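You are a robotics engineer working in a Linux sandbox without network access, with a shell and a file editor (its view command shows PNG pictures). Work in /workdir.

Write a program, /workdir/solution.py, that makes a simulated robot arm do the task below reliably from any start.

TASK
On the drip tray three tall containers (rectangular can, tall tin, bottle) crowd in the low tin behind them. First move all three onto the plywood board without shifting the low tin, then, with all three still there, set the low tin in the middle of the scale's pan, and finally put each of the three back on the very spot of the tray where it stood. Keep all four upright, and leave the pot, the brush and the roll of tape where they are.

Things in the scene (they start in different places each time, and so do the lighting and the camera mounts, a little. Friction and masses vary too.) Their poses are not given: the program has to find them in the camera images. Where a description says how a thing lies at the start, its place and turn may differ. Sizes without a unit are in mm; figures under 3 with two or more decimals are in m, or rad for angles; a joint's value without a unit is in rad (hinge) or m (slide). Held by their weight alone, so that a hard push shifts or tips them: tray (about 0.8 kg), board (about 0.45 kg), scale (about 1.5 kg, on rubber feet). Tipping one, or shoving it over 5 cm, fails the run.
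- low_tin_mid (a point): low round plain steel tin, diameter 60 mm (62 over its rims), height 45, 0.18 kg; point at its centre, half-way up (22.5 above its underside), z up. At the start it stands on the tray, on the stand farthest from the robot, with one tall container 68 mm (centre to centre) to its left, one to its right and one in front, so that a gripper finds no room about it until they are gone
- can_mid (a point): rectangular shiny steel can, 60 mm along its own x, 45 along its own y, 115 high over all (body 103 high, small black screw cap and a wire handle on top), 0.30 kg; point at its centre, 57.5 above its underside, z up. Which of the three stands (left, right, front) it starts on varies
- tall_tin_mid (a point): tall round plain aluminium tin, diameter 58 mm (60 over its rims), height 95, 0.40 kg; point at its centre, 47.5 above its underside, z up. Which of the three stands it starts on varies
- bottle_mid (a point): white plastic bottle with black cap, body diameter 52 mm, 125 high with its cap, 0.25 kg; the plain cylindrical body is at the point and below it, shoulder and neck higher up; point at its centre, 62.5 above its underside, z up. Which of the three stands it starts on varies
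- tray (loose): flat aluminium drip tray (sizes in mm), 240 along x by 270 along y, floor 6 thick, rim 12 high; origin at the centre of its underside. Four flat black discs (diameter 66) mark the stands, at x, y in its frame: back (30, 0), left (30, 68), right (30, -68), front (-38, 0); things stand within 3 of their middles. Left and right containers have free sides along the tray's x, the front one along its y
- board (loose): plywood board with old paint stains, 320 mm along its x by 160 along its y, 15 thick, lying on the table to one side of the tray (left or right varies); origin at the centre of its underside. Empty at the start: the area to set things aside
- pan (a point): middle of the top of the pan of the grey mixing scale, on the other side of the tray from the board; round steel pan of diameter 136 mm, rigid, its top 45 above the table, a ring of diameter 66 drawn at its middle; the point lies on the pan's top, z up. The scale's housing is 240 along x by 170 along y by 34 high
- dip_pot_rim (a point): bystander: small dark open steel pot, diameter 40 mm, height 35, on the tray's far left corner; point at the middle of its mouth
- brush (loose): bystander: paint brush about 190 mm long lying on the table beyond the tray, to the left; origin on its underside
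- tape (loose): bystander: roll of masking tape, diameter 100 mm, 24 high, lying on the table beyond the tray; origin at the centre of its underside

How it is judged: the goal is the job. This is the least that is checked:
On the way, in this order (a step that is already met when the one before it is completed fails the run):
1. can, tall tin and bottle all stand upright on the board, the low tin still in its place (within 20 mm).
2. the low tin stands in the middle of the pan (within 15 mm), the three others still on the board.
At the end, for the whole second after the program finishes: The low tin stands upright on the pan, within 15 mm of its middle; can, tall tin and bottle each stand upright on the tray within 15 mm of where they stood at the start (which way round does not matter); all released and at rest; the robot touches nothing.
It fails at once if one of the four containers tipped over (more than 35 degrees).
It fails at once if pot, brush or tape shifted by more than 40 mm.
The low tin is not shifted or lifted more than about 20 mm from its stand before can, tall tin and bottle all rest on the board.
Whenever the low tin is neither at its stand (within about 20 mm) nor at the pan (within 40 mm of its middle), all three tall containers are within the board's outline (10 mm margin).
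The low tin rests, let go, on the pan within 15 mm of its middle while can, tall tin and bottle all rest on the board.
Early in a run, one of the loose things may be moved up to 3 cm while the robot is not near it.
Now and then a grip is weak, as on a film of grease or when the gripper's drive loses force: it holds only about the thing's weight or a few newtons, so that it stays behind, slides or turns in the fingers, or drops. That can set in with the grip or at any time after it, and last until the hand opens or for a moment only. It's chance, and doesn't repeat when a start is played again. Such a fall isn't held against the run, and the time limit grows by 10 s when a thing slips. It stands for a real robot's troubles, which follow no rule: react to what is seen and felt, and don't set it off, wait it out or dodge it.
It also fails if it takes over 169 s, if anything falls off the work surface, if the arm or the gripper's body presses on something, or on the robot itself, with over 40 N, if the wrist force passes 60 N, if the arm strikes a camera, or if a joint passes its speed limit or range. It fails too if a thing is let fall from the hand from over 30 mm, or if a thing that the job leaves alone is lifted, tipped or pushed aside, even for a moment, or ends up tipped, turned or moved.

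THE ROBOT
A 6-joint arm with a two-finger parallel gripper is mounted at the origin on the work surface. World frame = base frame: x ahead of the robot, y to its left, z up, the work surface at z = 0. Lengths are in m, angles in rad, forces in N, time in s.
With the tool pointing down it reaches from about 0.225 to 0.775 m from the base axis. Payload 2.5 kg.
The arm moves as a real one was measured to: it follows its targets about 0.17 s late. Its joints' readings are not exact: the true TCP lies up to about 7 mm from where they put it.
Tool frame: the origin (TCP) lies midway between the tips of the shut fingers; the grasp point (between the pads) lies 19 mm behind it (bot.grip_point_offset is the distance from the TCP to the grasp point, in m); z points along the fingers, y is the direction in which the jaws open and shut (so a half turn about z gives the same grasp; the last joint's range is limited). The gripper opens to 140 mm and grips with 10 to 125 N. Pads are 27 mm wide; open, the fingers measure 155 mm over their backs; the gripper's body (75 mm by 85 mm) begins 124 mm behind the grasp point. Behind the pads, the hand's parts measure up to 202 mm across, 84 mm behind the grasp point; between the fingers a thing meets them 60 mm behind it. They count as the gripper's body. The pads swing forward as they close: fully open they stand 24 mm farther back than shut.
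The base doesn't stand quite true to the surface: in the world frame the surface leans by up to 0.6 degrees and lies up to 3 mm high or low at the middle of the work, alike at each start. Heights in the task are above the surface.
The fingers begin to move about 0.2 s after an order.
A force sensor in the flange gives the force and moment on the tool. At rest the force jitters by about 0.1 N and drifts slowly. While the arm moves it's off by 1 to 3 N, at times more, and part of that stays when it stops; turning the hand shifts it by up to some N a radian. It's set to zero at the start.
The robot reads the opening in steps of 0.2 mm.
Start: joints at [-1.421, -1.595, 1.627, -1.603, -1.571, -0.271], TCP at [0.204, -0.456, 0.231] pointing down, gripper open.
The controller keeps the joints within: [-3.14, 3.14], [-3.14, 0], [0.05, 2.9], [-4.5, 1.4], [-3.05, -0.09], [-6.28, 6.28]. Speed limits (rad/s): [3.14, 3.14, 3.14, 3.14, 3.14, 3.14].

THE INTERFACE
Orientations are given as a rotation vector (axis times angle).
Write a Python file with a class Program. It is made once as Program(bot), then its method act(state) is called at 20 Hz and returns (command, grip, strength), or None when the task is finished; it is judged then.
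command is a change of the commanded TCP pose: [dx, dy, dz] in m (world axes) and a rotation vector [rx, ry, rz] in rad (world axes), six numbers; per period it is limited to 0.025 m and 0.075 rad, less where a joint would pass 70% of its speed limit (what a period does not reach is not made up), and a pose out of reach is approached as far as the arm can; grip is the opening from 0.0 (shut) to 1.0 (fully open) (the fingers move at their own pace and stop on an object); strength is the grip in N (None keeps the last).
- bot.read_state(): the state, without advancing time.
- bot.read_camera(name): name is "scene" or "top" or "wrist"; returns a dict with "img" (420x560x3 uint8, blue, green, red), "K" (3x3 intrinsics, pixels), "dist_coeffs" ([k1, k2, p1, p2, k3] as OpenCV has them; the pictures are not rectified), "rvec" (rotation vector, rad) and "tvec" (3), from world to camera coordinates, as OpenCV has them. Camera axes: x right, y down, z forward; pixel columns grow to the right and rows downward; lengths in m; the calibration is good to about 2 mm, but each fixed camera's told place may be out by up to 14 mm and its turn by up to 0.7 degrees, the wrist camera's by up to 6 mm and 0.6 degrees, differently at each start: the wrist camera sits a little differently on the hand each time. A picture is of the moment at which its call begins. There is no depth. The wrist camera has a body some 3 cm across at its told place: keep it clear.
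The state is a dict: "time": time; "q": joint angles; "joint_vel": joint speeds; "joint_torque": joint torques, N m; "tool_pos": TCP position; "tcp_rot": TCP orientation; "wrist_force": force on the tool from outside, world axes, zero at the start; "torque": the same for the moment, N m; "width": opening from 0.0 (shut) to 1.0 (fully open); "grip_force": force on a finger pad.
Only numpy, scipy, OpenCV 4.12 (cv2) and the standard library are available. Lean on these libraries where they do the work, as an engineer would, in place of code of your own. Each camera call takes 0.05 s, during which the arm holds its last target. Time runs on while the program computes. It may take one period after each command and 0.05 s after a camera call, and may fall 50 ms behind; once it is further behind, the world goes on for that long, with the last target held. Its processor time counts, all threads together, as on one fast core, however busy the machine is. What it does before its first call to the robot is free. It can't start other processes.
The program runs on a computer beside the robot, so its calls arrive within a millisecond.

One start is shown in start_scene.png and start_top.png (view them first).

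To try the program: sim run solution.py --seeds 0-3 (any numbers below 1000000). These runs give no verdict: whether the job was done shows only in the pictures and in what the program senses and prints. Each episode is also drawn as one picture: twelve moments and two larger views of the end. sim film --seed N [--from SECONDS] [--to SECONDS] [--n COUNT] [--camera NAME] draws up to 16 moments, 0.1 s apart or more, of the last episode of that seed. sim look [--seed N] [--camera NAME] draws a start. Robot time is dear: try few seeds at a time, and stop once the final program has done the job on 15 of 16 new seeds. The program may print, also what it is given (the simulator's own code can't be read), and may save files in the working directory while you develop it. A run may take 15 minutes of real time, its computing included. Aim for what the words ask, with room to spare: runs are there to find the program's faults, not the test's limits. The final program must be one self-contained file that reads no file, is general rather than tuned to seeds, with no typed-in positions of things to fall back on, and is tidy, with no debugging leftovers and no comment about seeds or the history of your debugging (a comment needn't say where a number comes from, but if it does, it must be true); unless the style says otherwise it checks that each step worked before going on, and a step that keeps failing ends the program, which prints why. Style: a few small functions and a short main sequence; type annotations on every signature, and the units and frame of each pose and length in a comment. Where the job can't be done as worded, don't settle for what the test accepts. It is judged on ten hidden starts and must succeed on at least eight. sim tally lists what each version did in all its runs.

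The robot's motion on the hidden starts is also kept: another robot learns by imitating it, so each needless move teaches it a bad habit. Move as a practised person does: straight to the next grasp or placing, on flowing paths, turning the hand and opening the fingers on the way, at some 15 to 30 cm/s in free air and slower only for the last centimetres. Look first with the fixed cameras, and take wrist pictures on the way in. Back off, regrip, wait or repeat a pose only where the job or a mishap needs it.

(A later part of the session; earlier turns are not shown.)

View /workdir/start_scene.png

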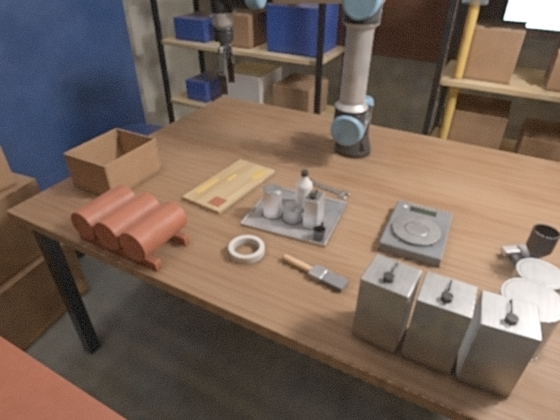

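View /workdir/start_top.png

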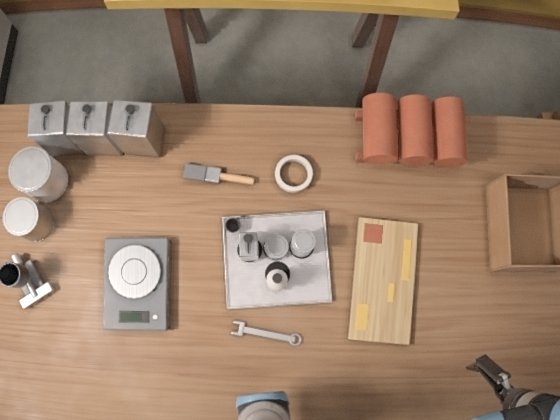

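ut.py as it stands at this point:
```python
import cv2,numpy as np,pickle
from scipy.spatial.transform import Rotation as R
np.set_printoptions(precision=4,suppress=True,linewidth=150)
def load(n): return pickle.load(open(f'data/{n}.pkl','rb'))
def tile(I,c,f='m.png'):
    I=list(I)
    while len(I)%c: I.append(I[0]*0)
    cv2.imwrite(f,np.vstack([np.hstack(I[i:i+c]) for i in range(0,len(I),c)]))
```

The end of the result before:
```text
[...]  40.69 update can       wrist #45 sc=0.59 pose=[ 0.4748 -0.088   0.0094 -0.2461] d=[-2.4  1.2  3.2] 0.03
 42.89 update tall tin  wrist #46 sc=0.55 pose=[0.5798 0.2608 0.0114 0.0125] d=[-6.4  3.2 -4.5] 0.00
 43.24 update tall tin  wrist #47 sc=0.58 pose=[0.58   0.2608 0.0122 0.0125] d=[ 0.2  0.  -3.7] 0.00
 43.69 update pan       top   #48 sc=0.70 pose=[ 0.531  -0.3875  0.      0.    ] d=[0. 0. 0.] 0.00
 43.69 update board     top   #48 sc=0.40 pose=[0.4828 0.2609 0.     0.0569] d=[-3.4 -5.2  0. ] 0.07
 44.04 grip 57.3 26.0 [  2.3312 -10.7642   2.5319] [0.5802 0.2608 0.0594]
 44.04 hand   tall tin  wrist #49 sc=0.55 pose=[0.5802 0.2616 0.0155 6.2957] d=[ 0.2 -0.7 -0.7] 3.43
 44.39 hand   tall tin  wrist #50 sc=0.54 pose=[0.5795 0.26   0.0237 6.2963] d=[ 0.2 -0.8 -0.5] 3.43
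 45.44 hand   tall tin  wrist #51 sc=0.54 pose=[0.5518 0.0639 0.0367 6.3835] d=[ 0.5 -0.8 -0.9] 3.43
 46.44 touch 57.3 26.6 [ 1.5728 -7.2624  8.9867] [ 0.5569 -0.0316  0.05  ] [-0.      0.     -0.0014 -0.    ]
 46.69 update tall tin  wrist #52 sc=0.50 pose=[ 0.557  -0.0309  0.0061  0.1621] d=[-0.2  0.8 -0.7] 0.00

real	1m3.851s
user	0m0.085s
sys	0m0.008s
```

View /workdir/pics/film_10_0.png

View /workdir/m.png

```bash
cd /workdir; cat > lg.py <<'E'
from ut import *
import sys
P,L,EV=load(sys.argv[1]); a,b=map(float,sys.argv[2:4])
for st,tg,r in L:
    if a<=st['time']<=b: print(f"{st['time']:.2f}",np.round(st['tool_pos']*1000,1),np.round((tg[:3]-st['tool_pos'])*1000,1),f"w={st['width']*140:.1f} g={st['grip_force']:.1f}",np.round(st['wrist_force'],1),np.round(st['torque'],2), r and round(r[1]*140))
E
python3 lg.py a_0 3.3 7
```

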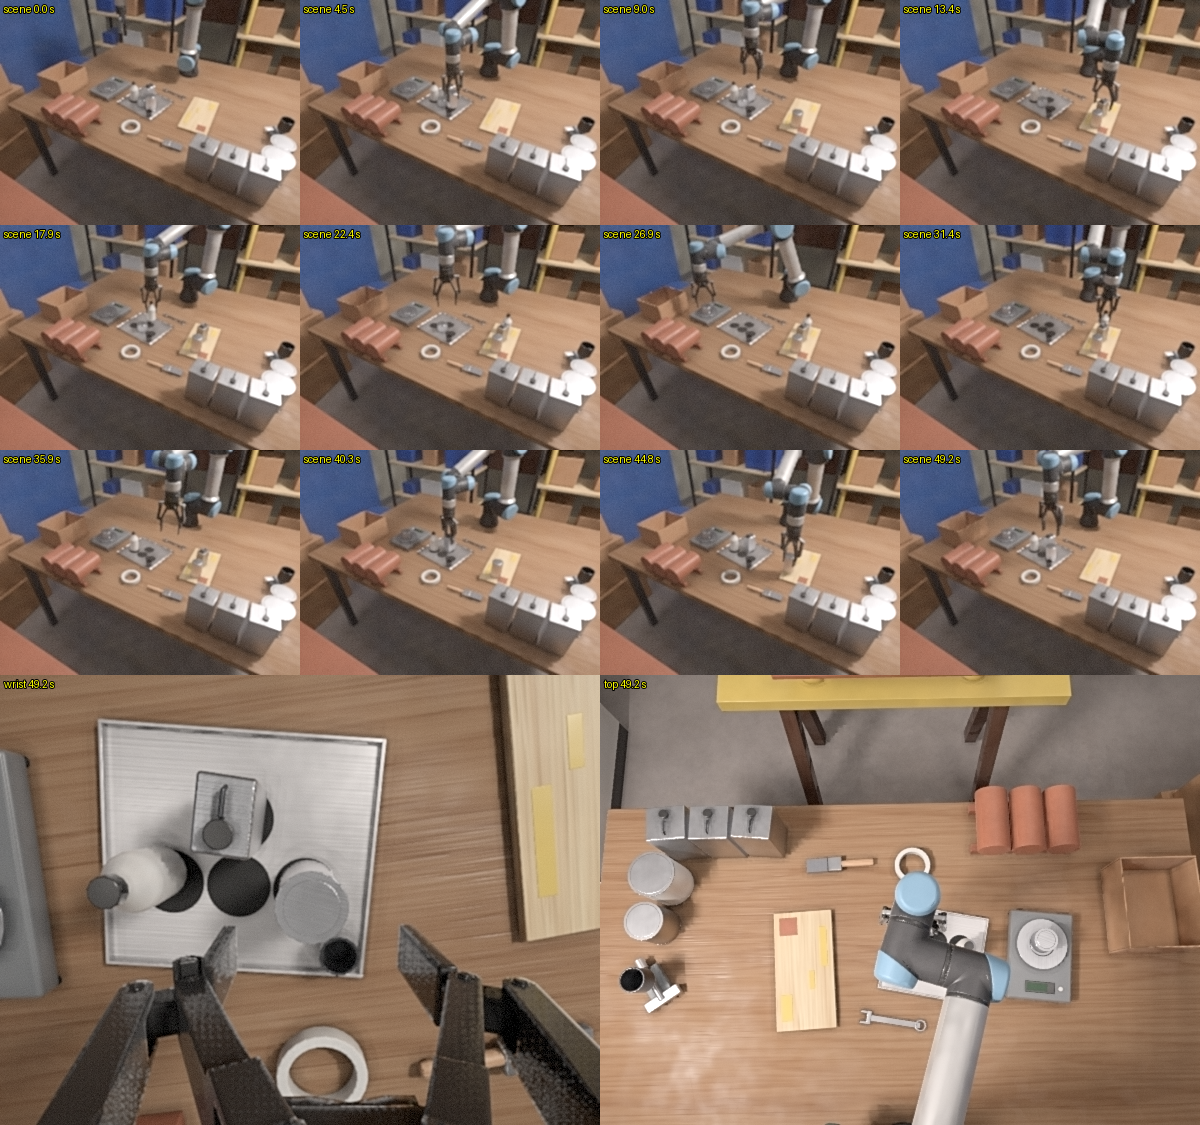

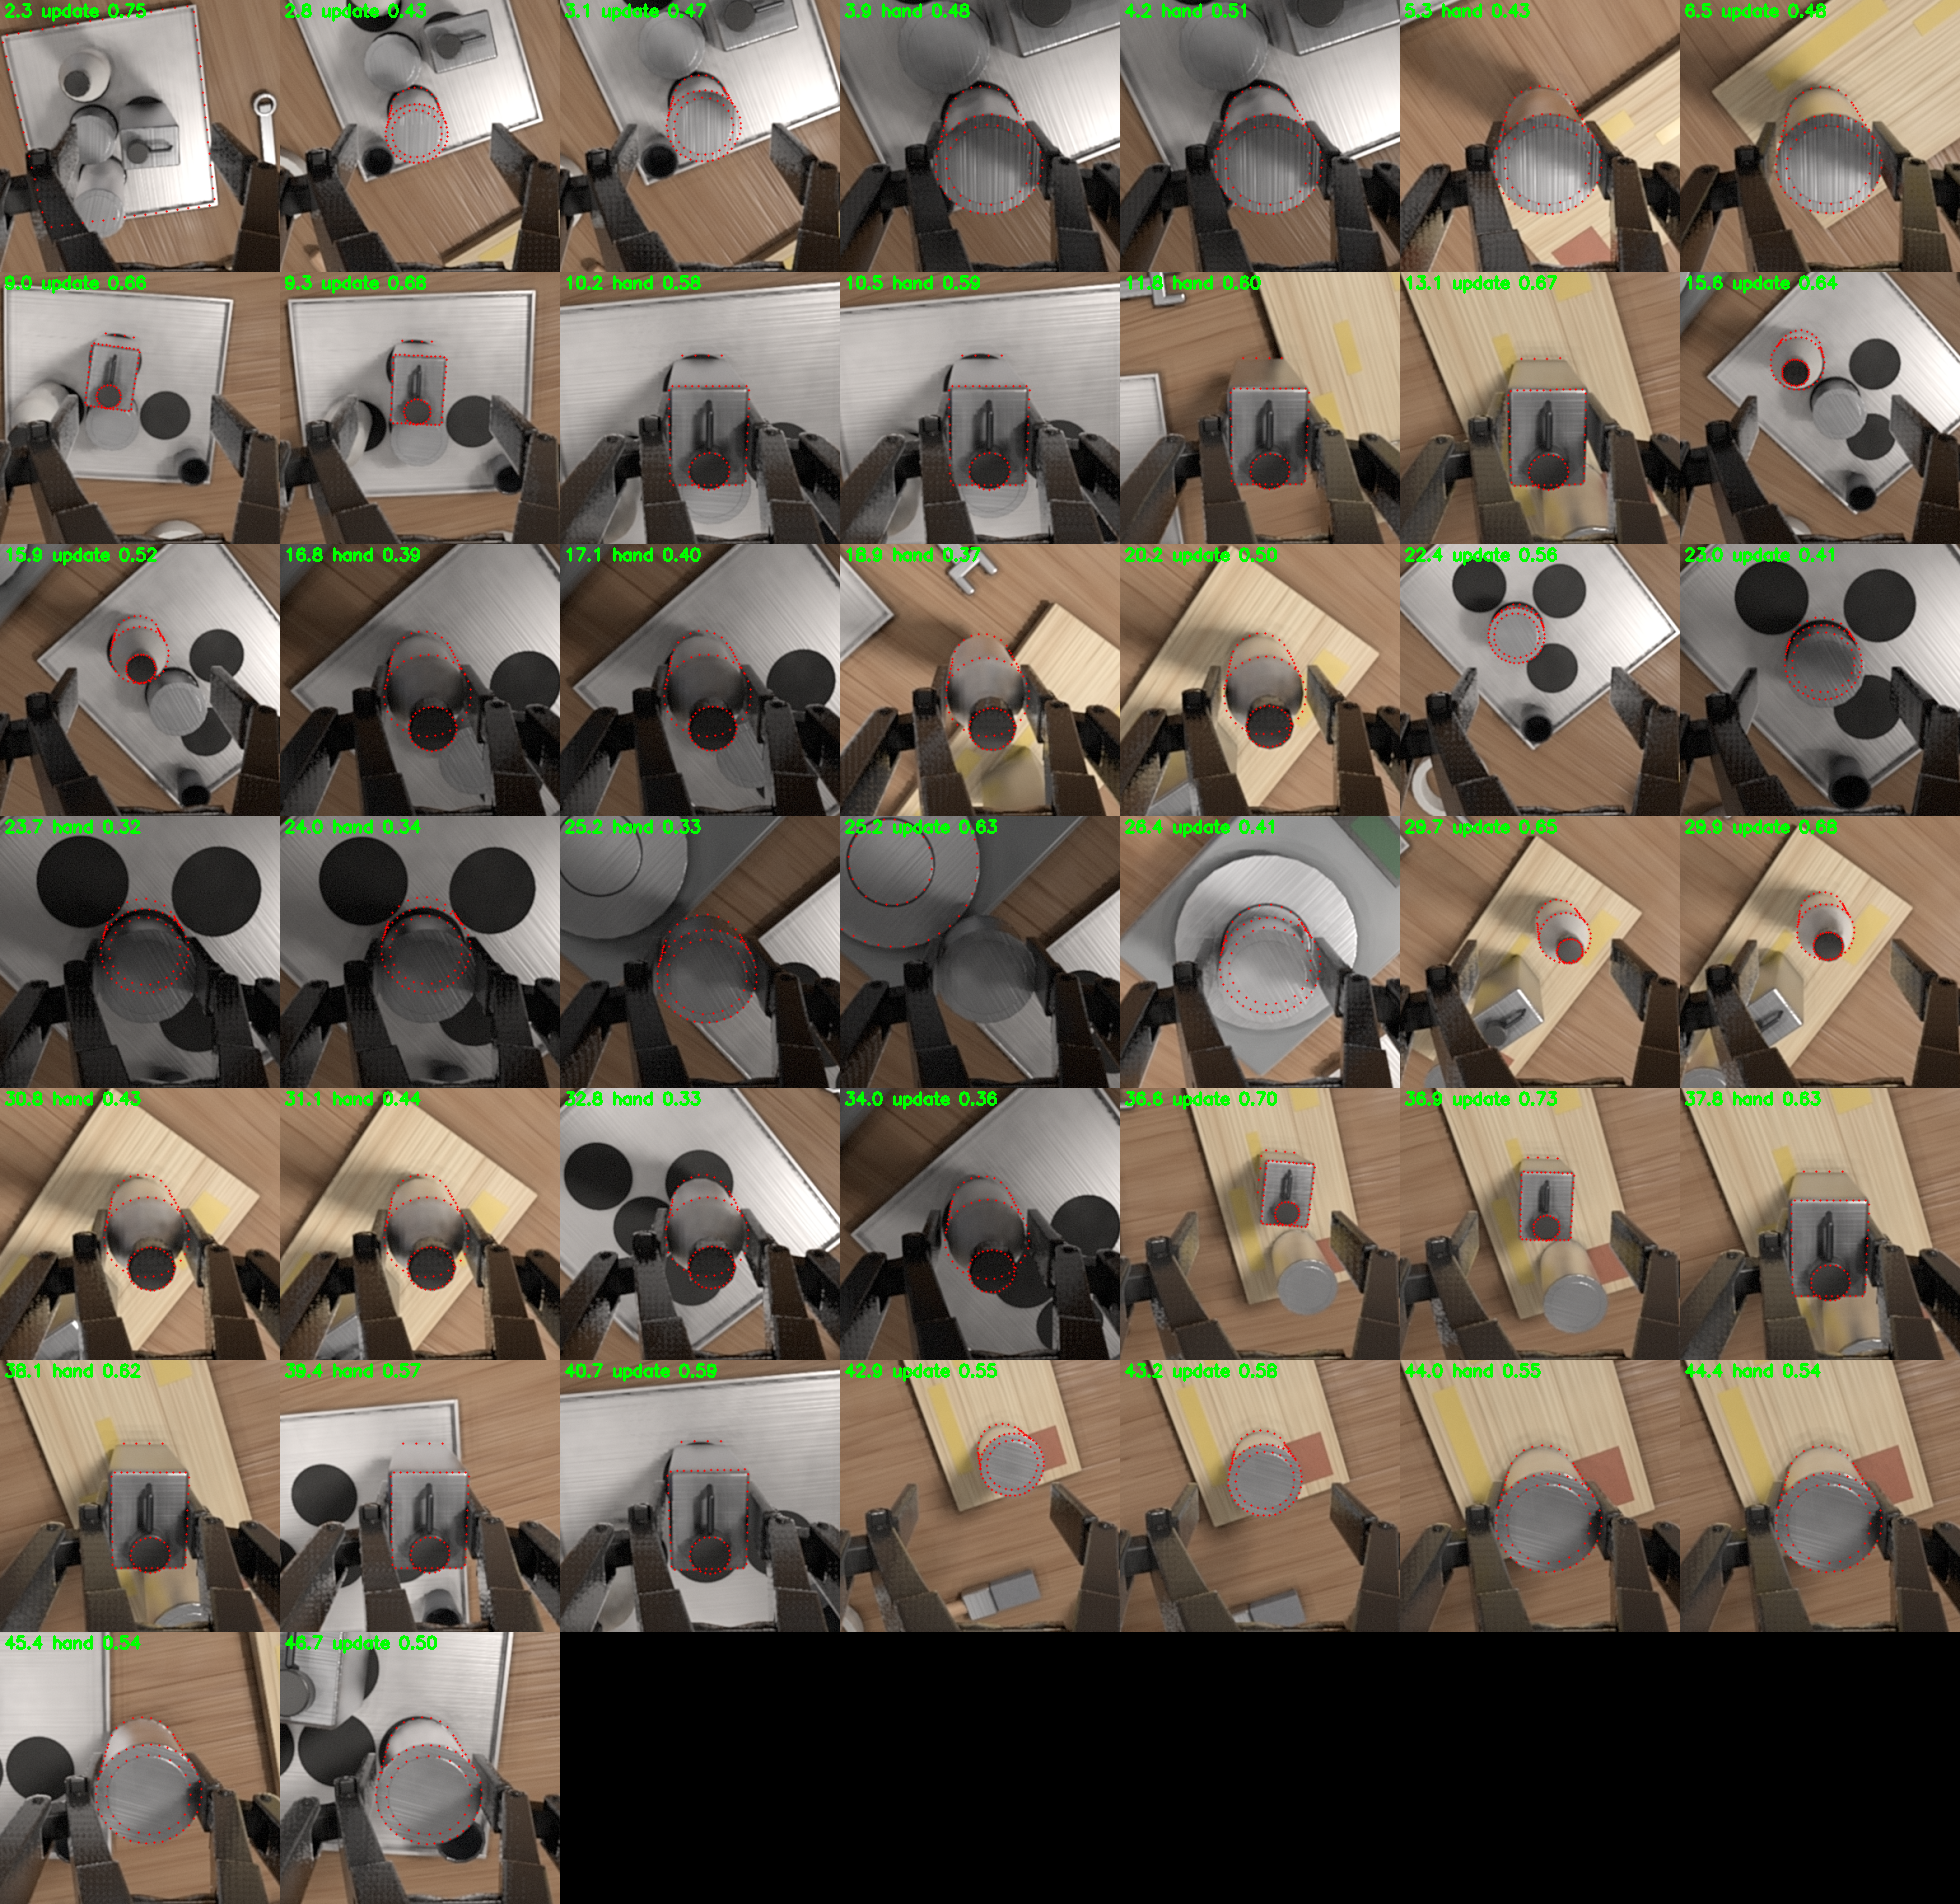

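```text
3.34 [557.6 -32.6  90.2] [ -0.5   0.7 -33.2] w=92.0 g=0.0 [ 4.4 -4.1 -0.1] [-0.11 -0.18  0.01] 92
3.39 [557.6 -32.5  81.3] [ -0.4   0.6 -28.6] w=92.0 g=0.0 [ 4.  -3.7  0. ] [-0.11 -0.18  0.  ] 92
3.44 [557.5 -32.3  73. ] [ -0.3   0.4 -22.9] w=92.0 g=0.0 [ 4.3 -3.5 -0.1] [-0.12 -0.17  0.01] 92
3.49 [557.3 -32.2  65.8] [ -0.2   0.3 -16.6] w=92.0 g=0.0 [ 4.3 -3.1 -0.9] [-0.1  -0.17  0.01] 92
3.54 [557.2 -32.   60. ] [ -0.    0.3 -10.8] w=92.0 g=0.0 [ 4.6 -3.7 -1.5] [-0.1  -0.16  0.01] 0
3.59 [557.1 -31.9  55.7] [ 0.   0.2 -6.5] w=92.0 g=0.0 [ 4.2 -3.2 -0.9] [-0.12 -0.18  0.01] 0
3.69 [557.1 -31.8  51.3] [ 0.1  0.1 -2.1] w=92.0 g=0.0 [ 4.3 -3.6 -0.5] [-0.11 -0.17  0.02] 0
3.74 [557.1 -31.8  50.3] [ 0.1  0.  -1.1] w=92.0 g=0.0 [ 4.1 -3.7 -0.3] [-0.1  -0.16  0.01] 0
3.79 [557.1 -31.8  49.8] [ 0.   0.  -0.6] w=82.1 g=0.0 [ 4.5 -3.6 -0.3] [-0.12 -0.16  0.02] 0
3.84 [557.1 -31.8  49.5] [ 0.   0.  -0.3] w=69.6 g=0.0 [ 4.2 -3.8 -0.3] [-0.11 -0.17  0.01] 0
3.89 [557.1 -31.8  49.4] [-0.   0.   0.7] w=57.5 g=18.5 [ 1.4 -3.8 23.5] [-0.24  0.54 -0.01] 0
3.99 [557.4 -31.9  49.6] [-0.3  0.1  3. ] w=57.3 g=26.1 [ 3.8 -2.9  4.4] [-0.14 -0.11  0.  ] 0
4.04 [557.4 -31.9  49.7] [-0.3  0.2  7.1] w=57.3 g=25.8 [ 5.2 -3.6 -0.1] [-0.26 -0.51  0.02] 0
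4.09 [557.  -31.7  50. ] [-0.   0.4 12.8] w=57.3 g=25.5 [ 4.2 -3.2 -4.7] [-0.09 -0.16  0.01] 0
4.14 [556.7 -31.6  51.3] [-0.1  1.2 18. ] w=57.3 g=25.5 [ 4.1 -4.1 -5.2] [-0.11 -0.19  0.02] 0
4.19 [556.6 -31.5  54.1] [-0.6  3.1 19.8] w=57.3 g=25.5 [ 4.3 -4.1 -5. ] [-0.13 -0.19 -0.  ] 0
4.24 [556.6 -31.3  58.2] [-1.6  5.7 18.7] w=57.3 g=25.5 [ 4.5 -4.2 -4.1] [-0.17 -0.19  0.01] 0
4.34 [556.4 -29.9  67.2] [-2.9  8.8 11.6] w=57.3 g=25.5 [ 4.2 -4.  -3.6] [-0.15 -0.22 -0.01] 0
4.39 [556.  -28.8  70.5] [-4.6 14.2  9.4] w=57.3 g=25.5 [ 4.3 -4.1 -3.9] [-0.23 -0.22  0.01] 0
4.44 [555.3 -26.9  73.2] [-6.3 20.4  6.9] w=57.3 g=25.5 [ 4.9 -4.8 -3.8] [-0.28 -0.24  0.01] 0
4.49 [554.3 -23.7  75.5] [-8.  27.   4.7] w=57.3 g=25.5 [ 4.7 -4.5 -3.9] [-0.32 -0.25  0.01] 0
4.54 [552.8 -19.   77.2] [-9.1 33.9  3. ] w=57.3 g=25.5 [ 4.9 -4.5 -3.7] [-0.33 -0.25  0.02] 0
4.59 [550.9 -12.6  78.3] [-9.5 39.6  1.9] w=57.3 g=25.5 [ 5.  -4.9 -4.1] [-0.34 -0.23  0.02] 0
4.64 [548.7  -4.6  79. ] [-9.  43.8  1.2] w=57.3 g=25.5 [ 5.2 -5.1 -3.8] [-0.32 -0.21  0.02] 0
4.69 [546.5   4.9  79.4] [-8.  46.5  0.8] w=57.3 g=25.5 [ 3.9 -5.2 -3.4] [-0.25 -0.18  0.01] 0
4.74 [544.3  15.5  79.6] [-6.3 48.2  0.6] w=57.3 g=25.5 [ 4.3 -4.9 -3.7] [-0.2  -0.15  0.02] 0
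4.79 [542.3  26.7  79.8] [-4.4 49.2  0.4] w=57.3 g=25.5 [ 3.8 -4.3 -4.2] [-0.16 -0.13  0.01] 0
4.84 [540.8  38.4  79.9] [-2.3 49.8  0.3] w=57.3 g=25.5 [ 3.9 -4.  -3.7] [-0.15 -0.13  0.01] 0
4.89 [539.7  50.4  79.9] [-0.1 50.1  0.3] w=57.3 g=25.5 [ 4.2 -4.  -3.8] [-0.12 -0.12  0.01] 0
4.94 [539.1  62.5  79.9] [ 2.1 50.2  0.3] w=57.3 g=25.5 [ 4.5 -3.7 -3.3] [-0.11 -0.1   0.01] 0
4.99 [539.1  74.6  79.9] [ 4.2 50.2  0.3] w=57.3 g=25.5 [ 4.9 -4.  -3.6] [-0.12 -0.12  0.  ] 0
5.04 [539.6  86.8  79.9] [ 6.3 50.1  0.3] w=57.3 g=25.5 [ 3.8 -4.5 -4.2] [-0.11 -0.12  0.01] 0
5.09 [540.6  98.9  79.9] [ 8.2 49.9  0.3] w=57.3 g=25.5 [ 3.6 -3.6 -4.7] [-0.11 -0.11  0.01] 0
5.14 [542.1 111.   80. ] [ 9.9 49.7  0.2] w=57.3 g=25.5 [ 2.8 -4.4 -5.5] [-0.11 -0.13  0.  ] 0
5.19 [544.1 123.   80. ] [11.4 49.5  0.2] w=57.3 g=25.5 [ 3.8 -4.9 -4.1] [-0.11 -0.14  0.01] 0
5.24 [546.6 135.   80. ] [12.6 49.2  0.2] w=57.3 g=25.5 [ 4.3 -4.5 -3.8] [-0.09 -0.14  0.01] 0
5.29 [549.3 146.9  80. ] [13.5 49.   0.2] w=57.3 g=25.5 [ 4.4 -4.2 -4. ] [-0.1  -0.16  0.01] 0
5.34 [552.4 158.8  80. ] [14.1 48.9  0.2] w=57.3 g=25.5 [ 4.1 -3.9 -3.5] [-0.1  -0.15  0.01] 0
5.44 [558.6 180.6  80. ] [11.4 38.9  0.2] w=57.3 g=25.5 [ 4.1 -2.5 -3.4] [ 0.13 -0.24 -0.  ] 0
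5.49 [560.9 189.   79.9] [11.9 41.4  0.3] w=57.3 g=25.5 [ 4.  -4.9 -3.4] [-0.22 -0.15  0.01] 0
5.54 [563.7 198.1  79.9] [11.3 41.7  0.1] w=57.3 g=25.5 [ 4.1 -4.4 -3.7] [-0.22 -0.16  0.01] 0
5.59 [566.7 208.   80. ] [ 9.9 39.5 -0.4] w=57.3 g=25.5 [ 3.4 -3.6 -3.5] [-0.13 -0.22  0.01] 0
5.64 [569.5 218.2  80. ] [ 8.  35.3 -1.7] w=57.3 g=25.5 [ 4.  -3.5 -3.9] [-0.04 -0.24  0.02] 0
5.69 [572.  227.9  79.8] [ 6.1 29.6 -3.9] w=57.3 g=25.5 [ 4.8 -3.1 -3.1] [ 0.01 -0.26  0.01] 0
5.74 [574.1 236.7  79.4] [ 4.5 23.5 -7. ] w=57.3 g=25.5 [ 5.1 -3.  -2.9] [ 0.06 -0.26  0.01] 0
5.79 [575.6 244.1  78.5] [  3.1  17.6 -10.8] w=57.3 g=25.5 [ 4.9 -3.5 -2.9] [ 0.1  -0.26  0.01] 0
5.84 [576.7 250.   76.9] [  2.1  12.2 -12.9] w=57.3 g=25.5 [ 5.2 -3.2 -3.3] [ 0.09 -0.25  0.  ] 0
5.89 [577.5 254.5  74.4] [  1.3   7.9 -12.3] w=57.3 g=25.5 [ 4.4 -3.4 -2.9] [ 0.05 -0.25  0.01] 0
5.94 [577.9 257.6  71.2] [ 0.9  4.9 -9.9] w=57.3 g=25.5 [ 4.9 -2.9 -3.7] [ 0.05 -0.24  0.  ] 0
5.99 [578.1 259.6  67.9] [ 0.7  2.9 -7.4] w=57.3 g=25.5 [ 4.8 -2.4 -4.2] [ 0.01 -0.22  0.01] 0
6.04 [578.2 260.8  65.2] [ 0.6  1.7 -5.4] w=57.3 g=25.5 [ 4.6 -3.4 -4.1] [-0.03 -0.2   0.  ] 0
6.09 [578.3 261.5  63.2] [ 0.5  1.1 -4.2] w=57.3 g=25.5 [ 4.6 -3.3 -4.3] [-0.05 -0.19  0.  ] 0
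6.14 [578.4 261.9  61.7] [ 0.5  0.7 -3.4] w=57.3 g=25.5 [ 4.3 -3.4 -3.8] [-0.07 -0.21  0.02] 0
6.19 [578.4 262.2  60.6] [ 0.4  0.4 -3.1] w=57.3 g=25.5 [ 4.4 -3.8 -4.1] [-0.1  -0.21  0.01] 0
6.24 [578.5 262.3  59.7] [ 0.3  0.3 -2.9] w=57.3 g=25.5 [ 4.1 -3.3 -3.9] [-0.09 -0.2   0.01] 0
6.29 [578.7 262.4  59.1] [0.2 0.2 0. ] w=57.3 g=26.2 [ 2.3 -4.7  6.6] [-0.3   0.39  0.02] 92
6.34 [579.  262.6  59. ] [-0.2  0.1  0.1] w=57.3 g=26.6 [ 0.7 -5.  13. ] [-0.47  1.    0.03] 92
6.39 [579.2 262.7  59. ] [-0.4 -0.   0.1] w=57.3 g=26.5 [ 1.7 -5.   9.4] [-0.41  0.64  0.02] 92
6.44 [579.1 262.6  59.1] [-0.3  0.  -0. ] w=57.3 g=26.1 [ 3.6 -4.   4. ] [-0.26 -0.06  0.01] 92
6.49 [579.1 262.6  59.1] [-0.2  0.  -0. ] w=57.3 g=25.9 [ 4.8 -3.9  1.6] [-0.19 -0.37  0.  ] 92
6.54 [578.9 262.6  59. ] [-0.1  0.   1. ] w=67.2 g=0.0 [ 4.3 -3.5  0. ] [-0.1  -0.18  0.01] 92
6.64 [578.8 262.6  59. ] [-0.   0.   3.5] w=90.8 g=0.0 [ 4.5 -3.7  0.2] [-0.1  -0.17  0.01] 92
6.69 [578.8 262.6  59.2] [0.1 0.  7.7] w=92.0 g=0.0 [ 4.4 -3.5 -0.2] [-0.1  -0.18  0.02] 92
6.74 [578.8 262.6  59.9] [ 0.1  0.  13.1] w=92.0 g=0.0 [ 4.2 -3.4 -0.6] [-0.1  -0.17  0.01] 92
6.79 [578.7 262.6  61.5] [ 0.1  0.  19.3] w=92.0 g=0.0 [ 4.2 -3.6 -1.1] [-0.1  -0.17  0.  ] 92
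6.84 [578.6 262.6  64.3] [ 0.2  0.1 26. ] w=92.0 g=0.0 [ 4.4 -3.6 -1.2] [-0.09 -0.16  0.01] 92
6.89 [578.6 262.6  68.7] [ 0.2  0.  32.8] w=92.0 g=0.0 [ 4.4 -3.9 -0.3] [-0.1  -0.16  0.01] 92
6.94 [578.7 262.6  74.7] [ 0.1 -0.  39.9] w=92.0 g=0.0 [ 4.2 -3.5 -1.2] [-0.1  -0.16  0.02] 92
6.99 [578.7 262.6  82.4] [ 0.  -0.2 46.2] w=92.0 g=0.0 [ 4.8 -3.6 -1.2] [-0.09 -0.16  0.  ] 92
```

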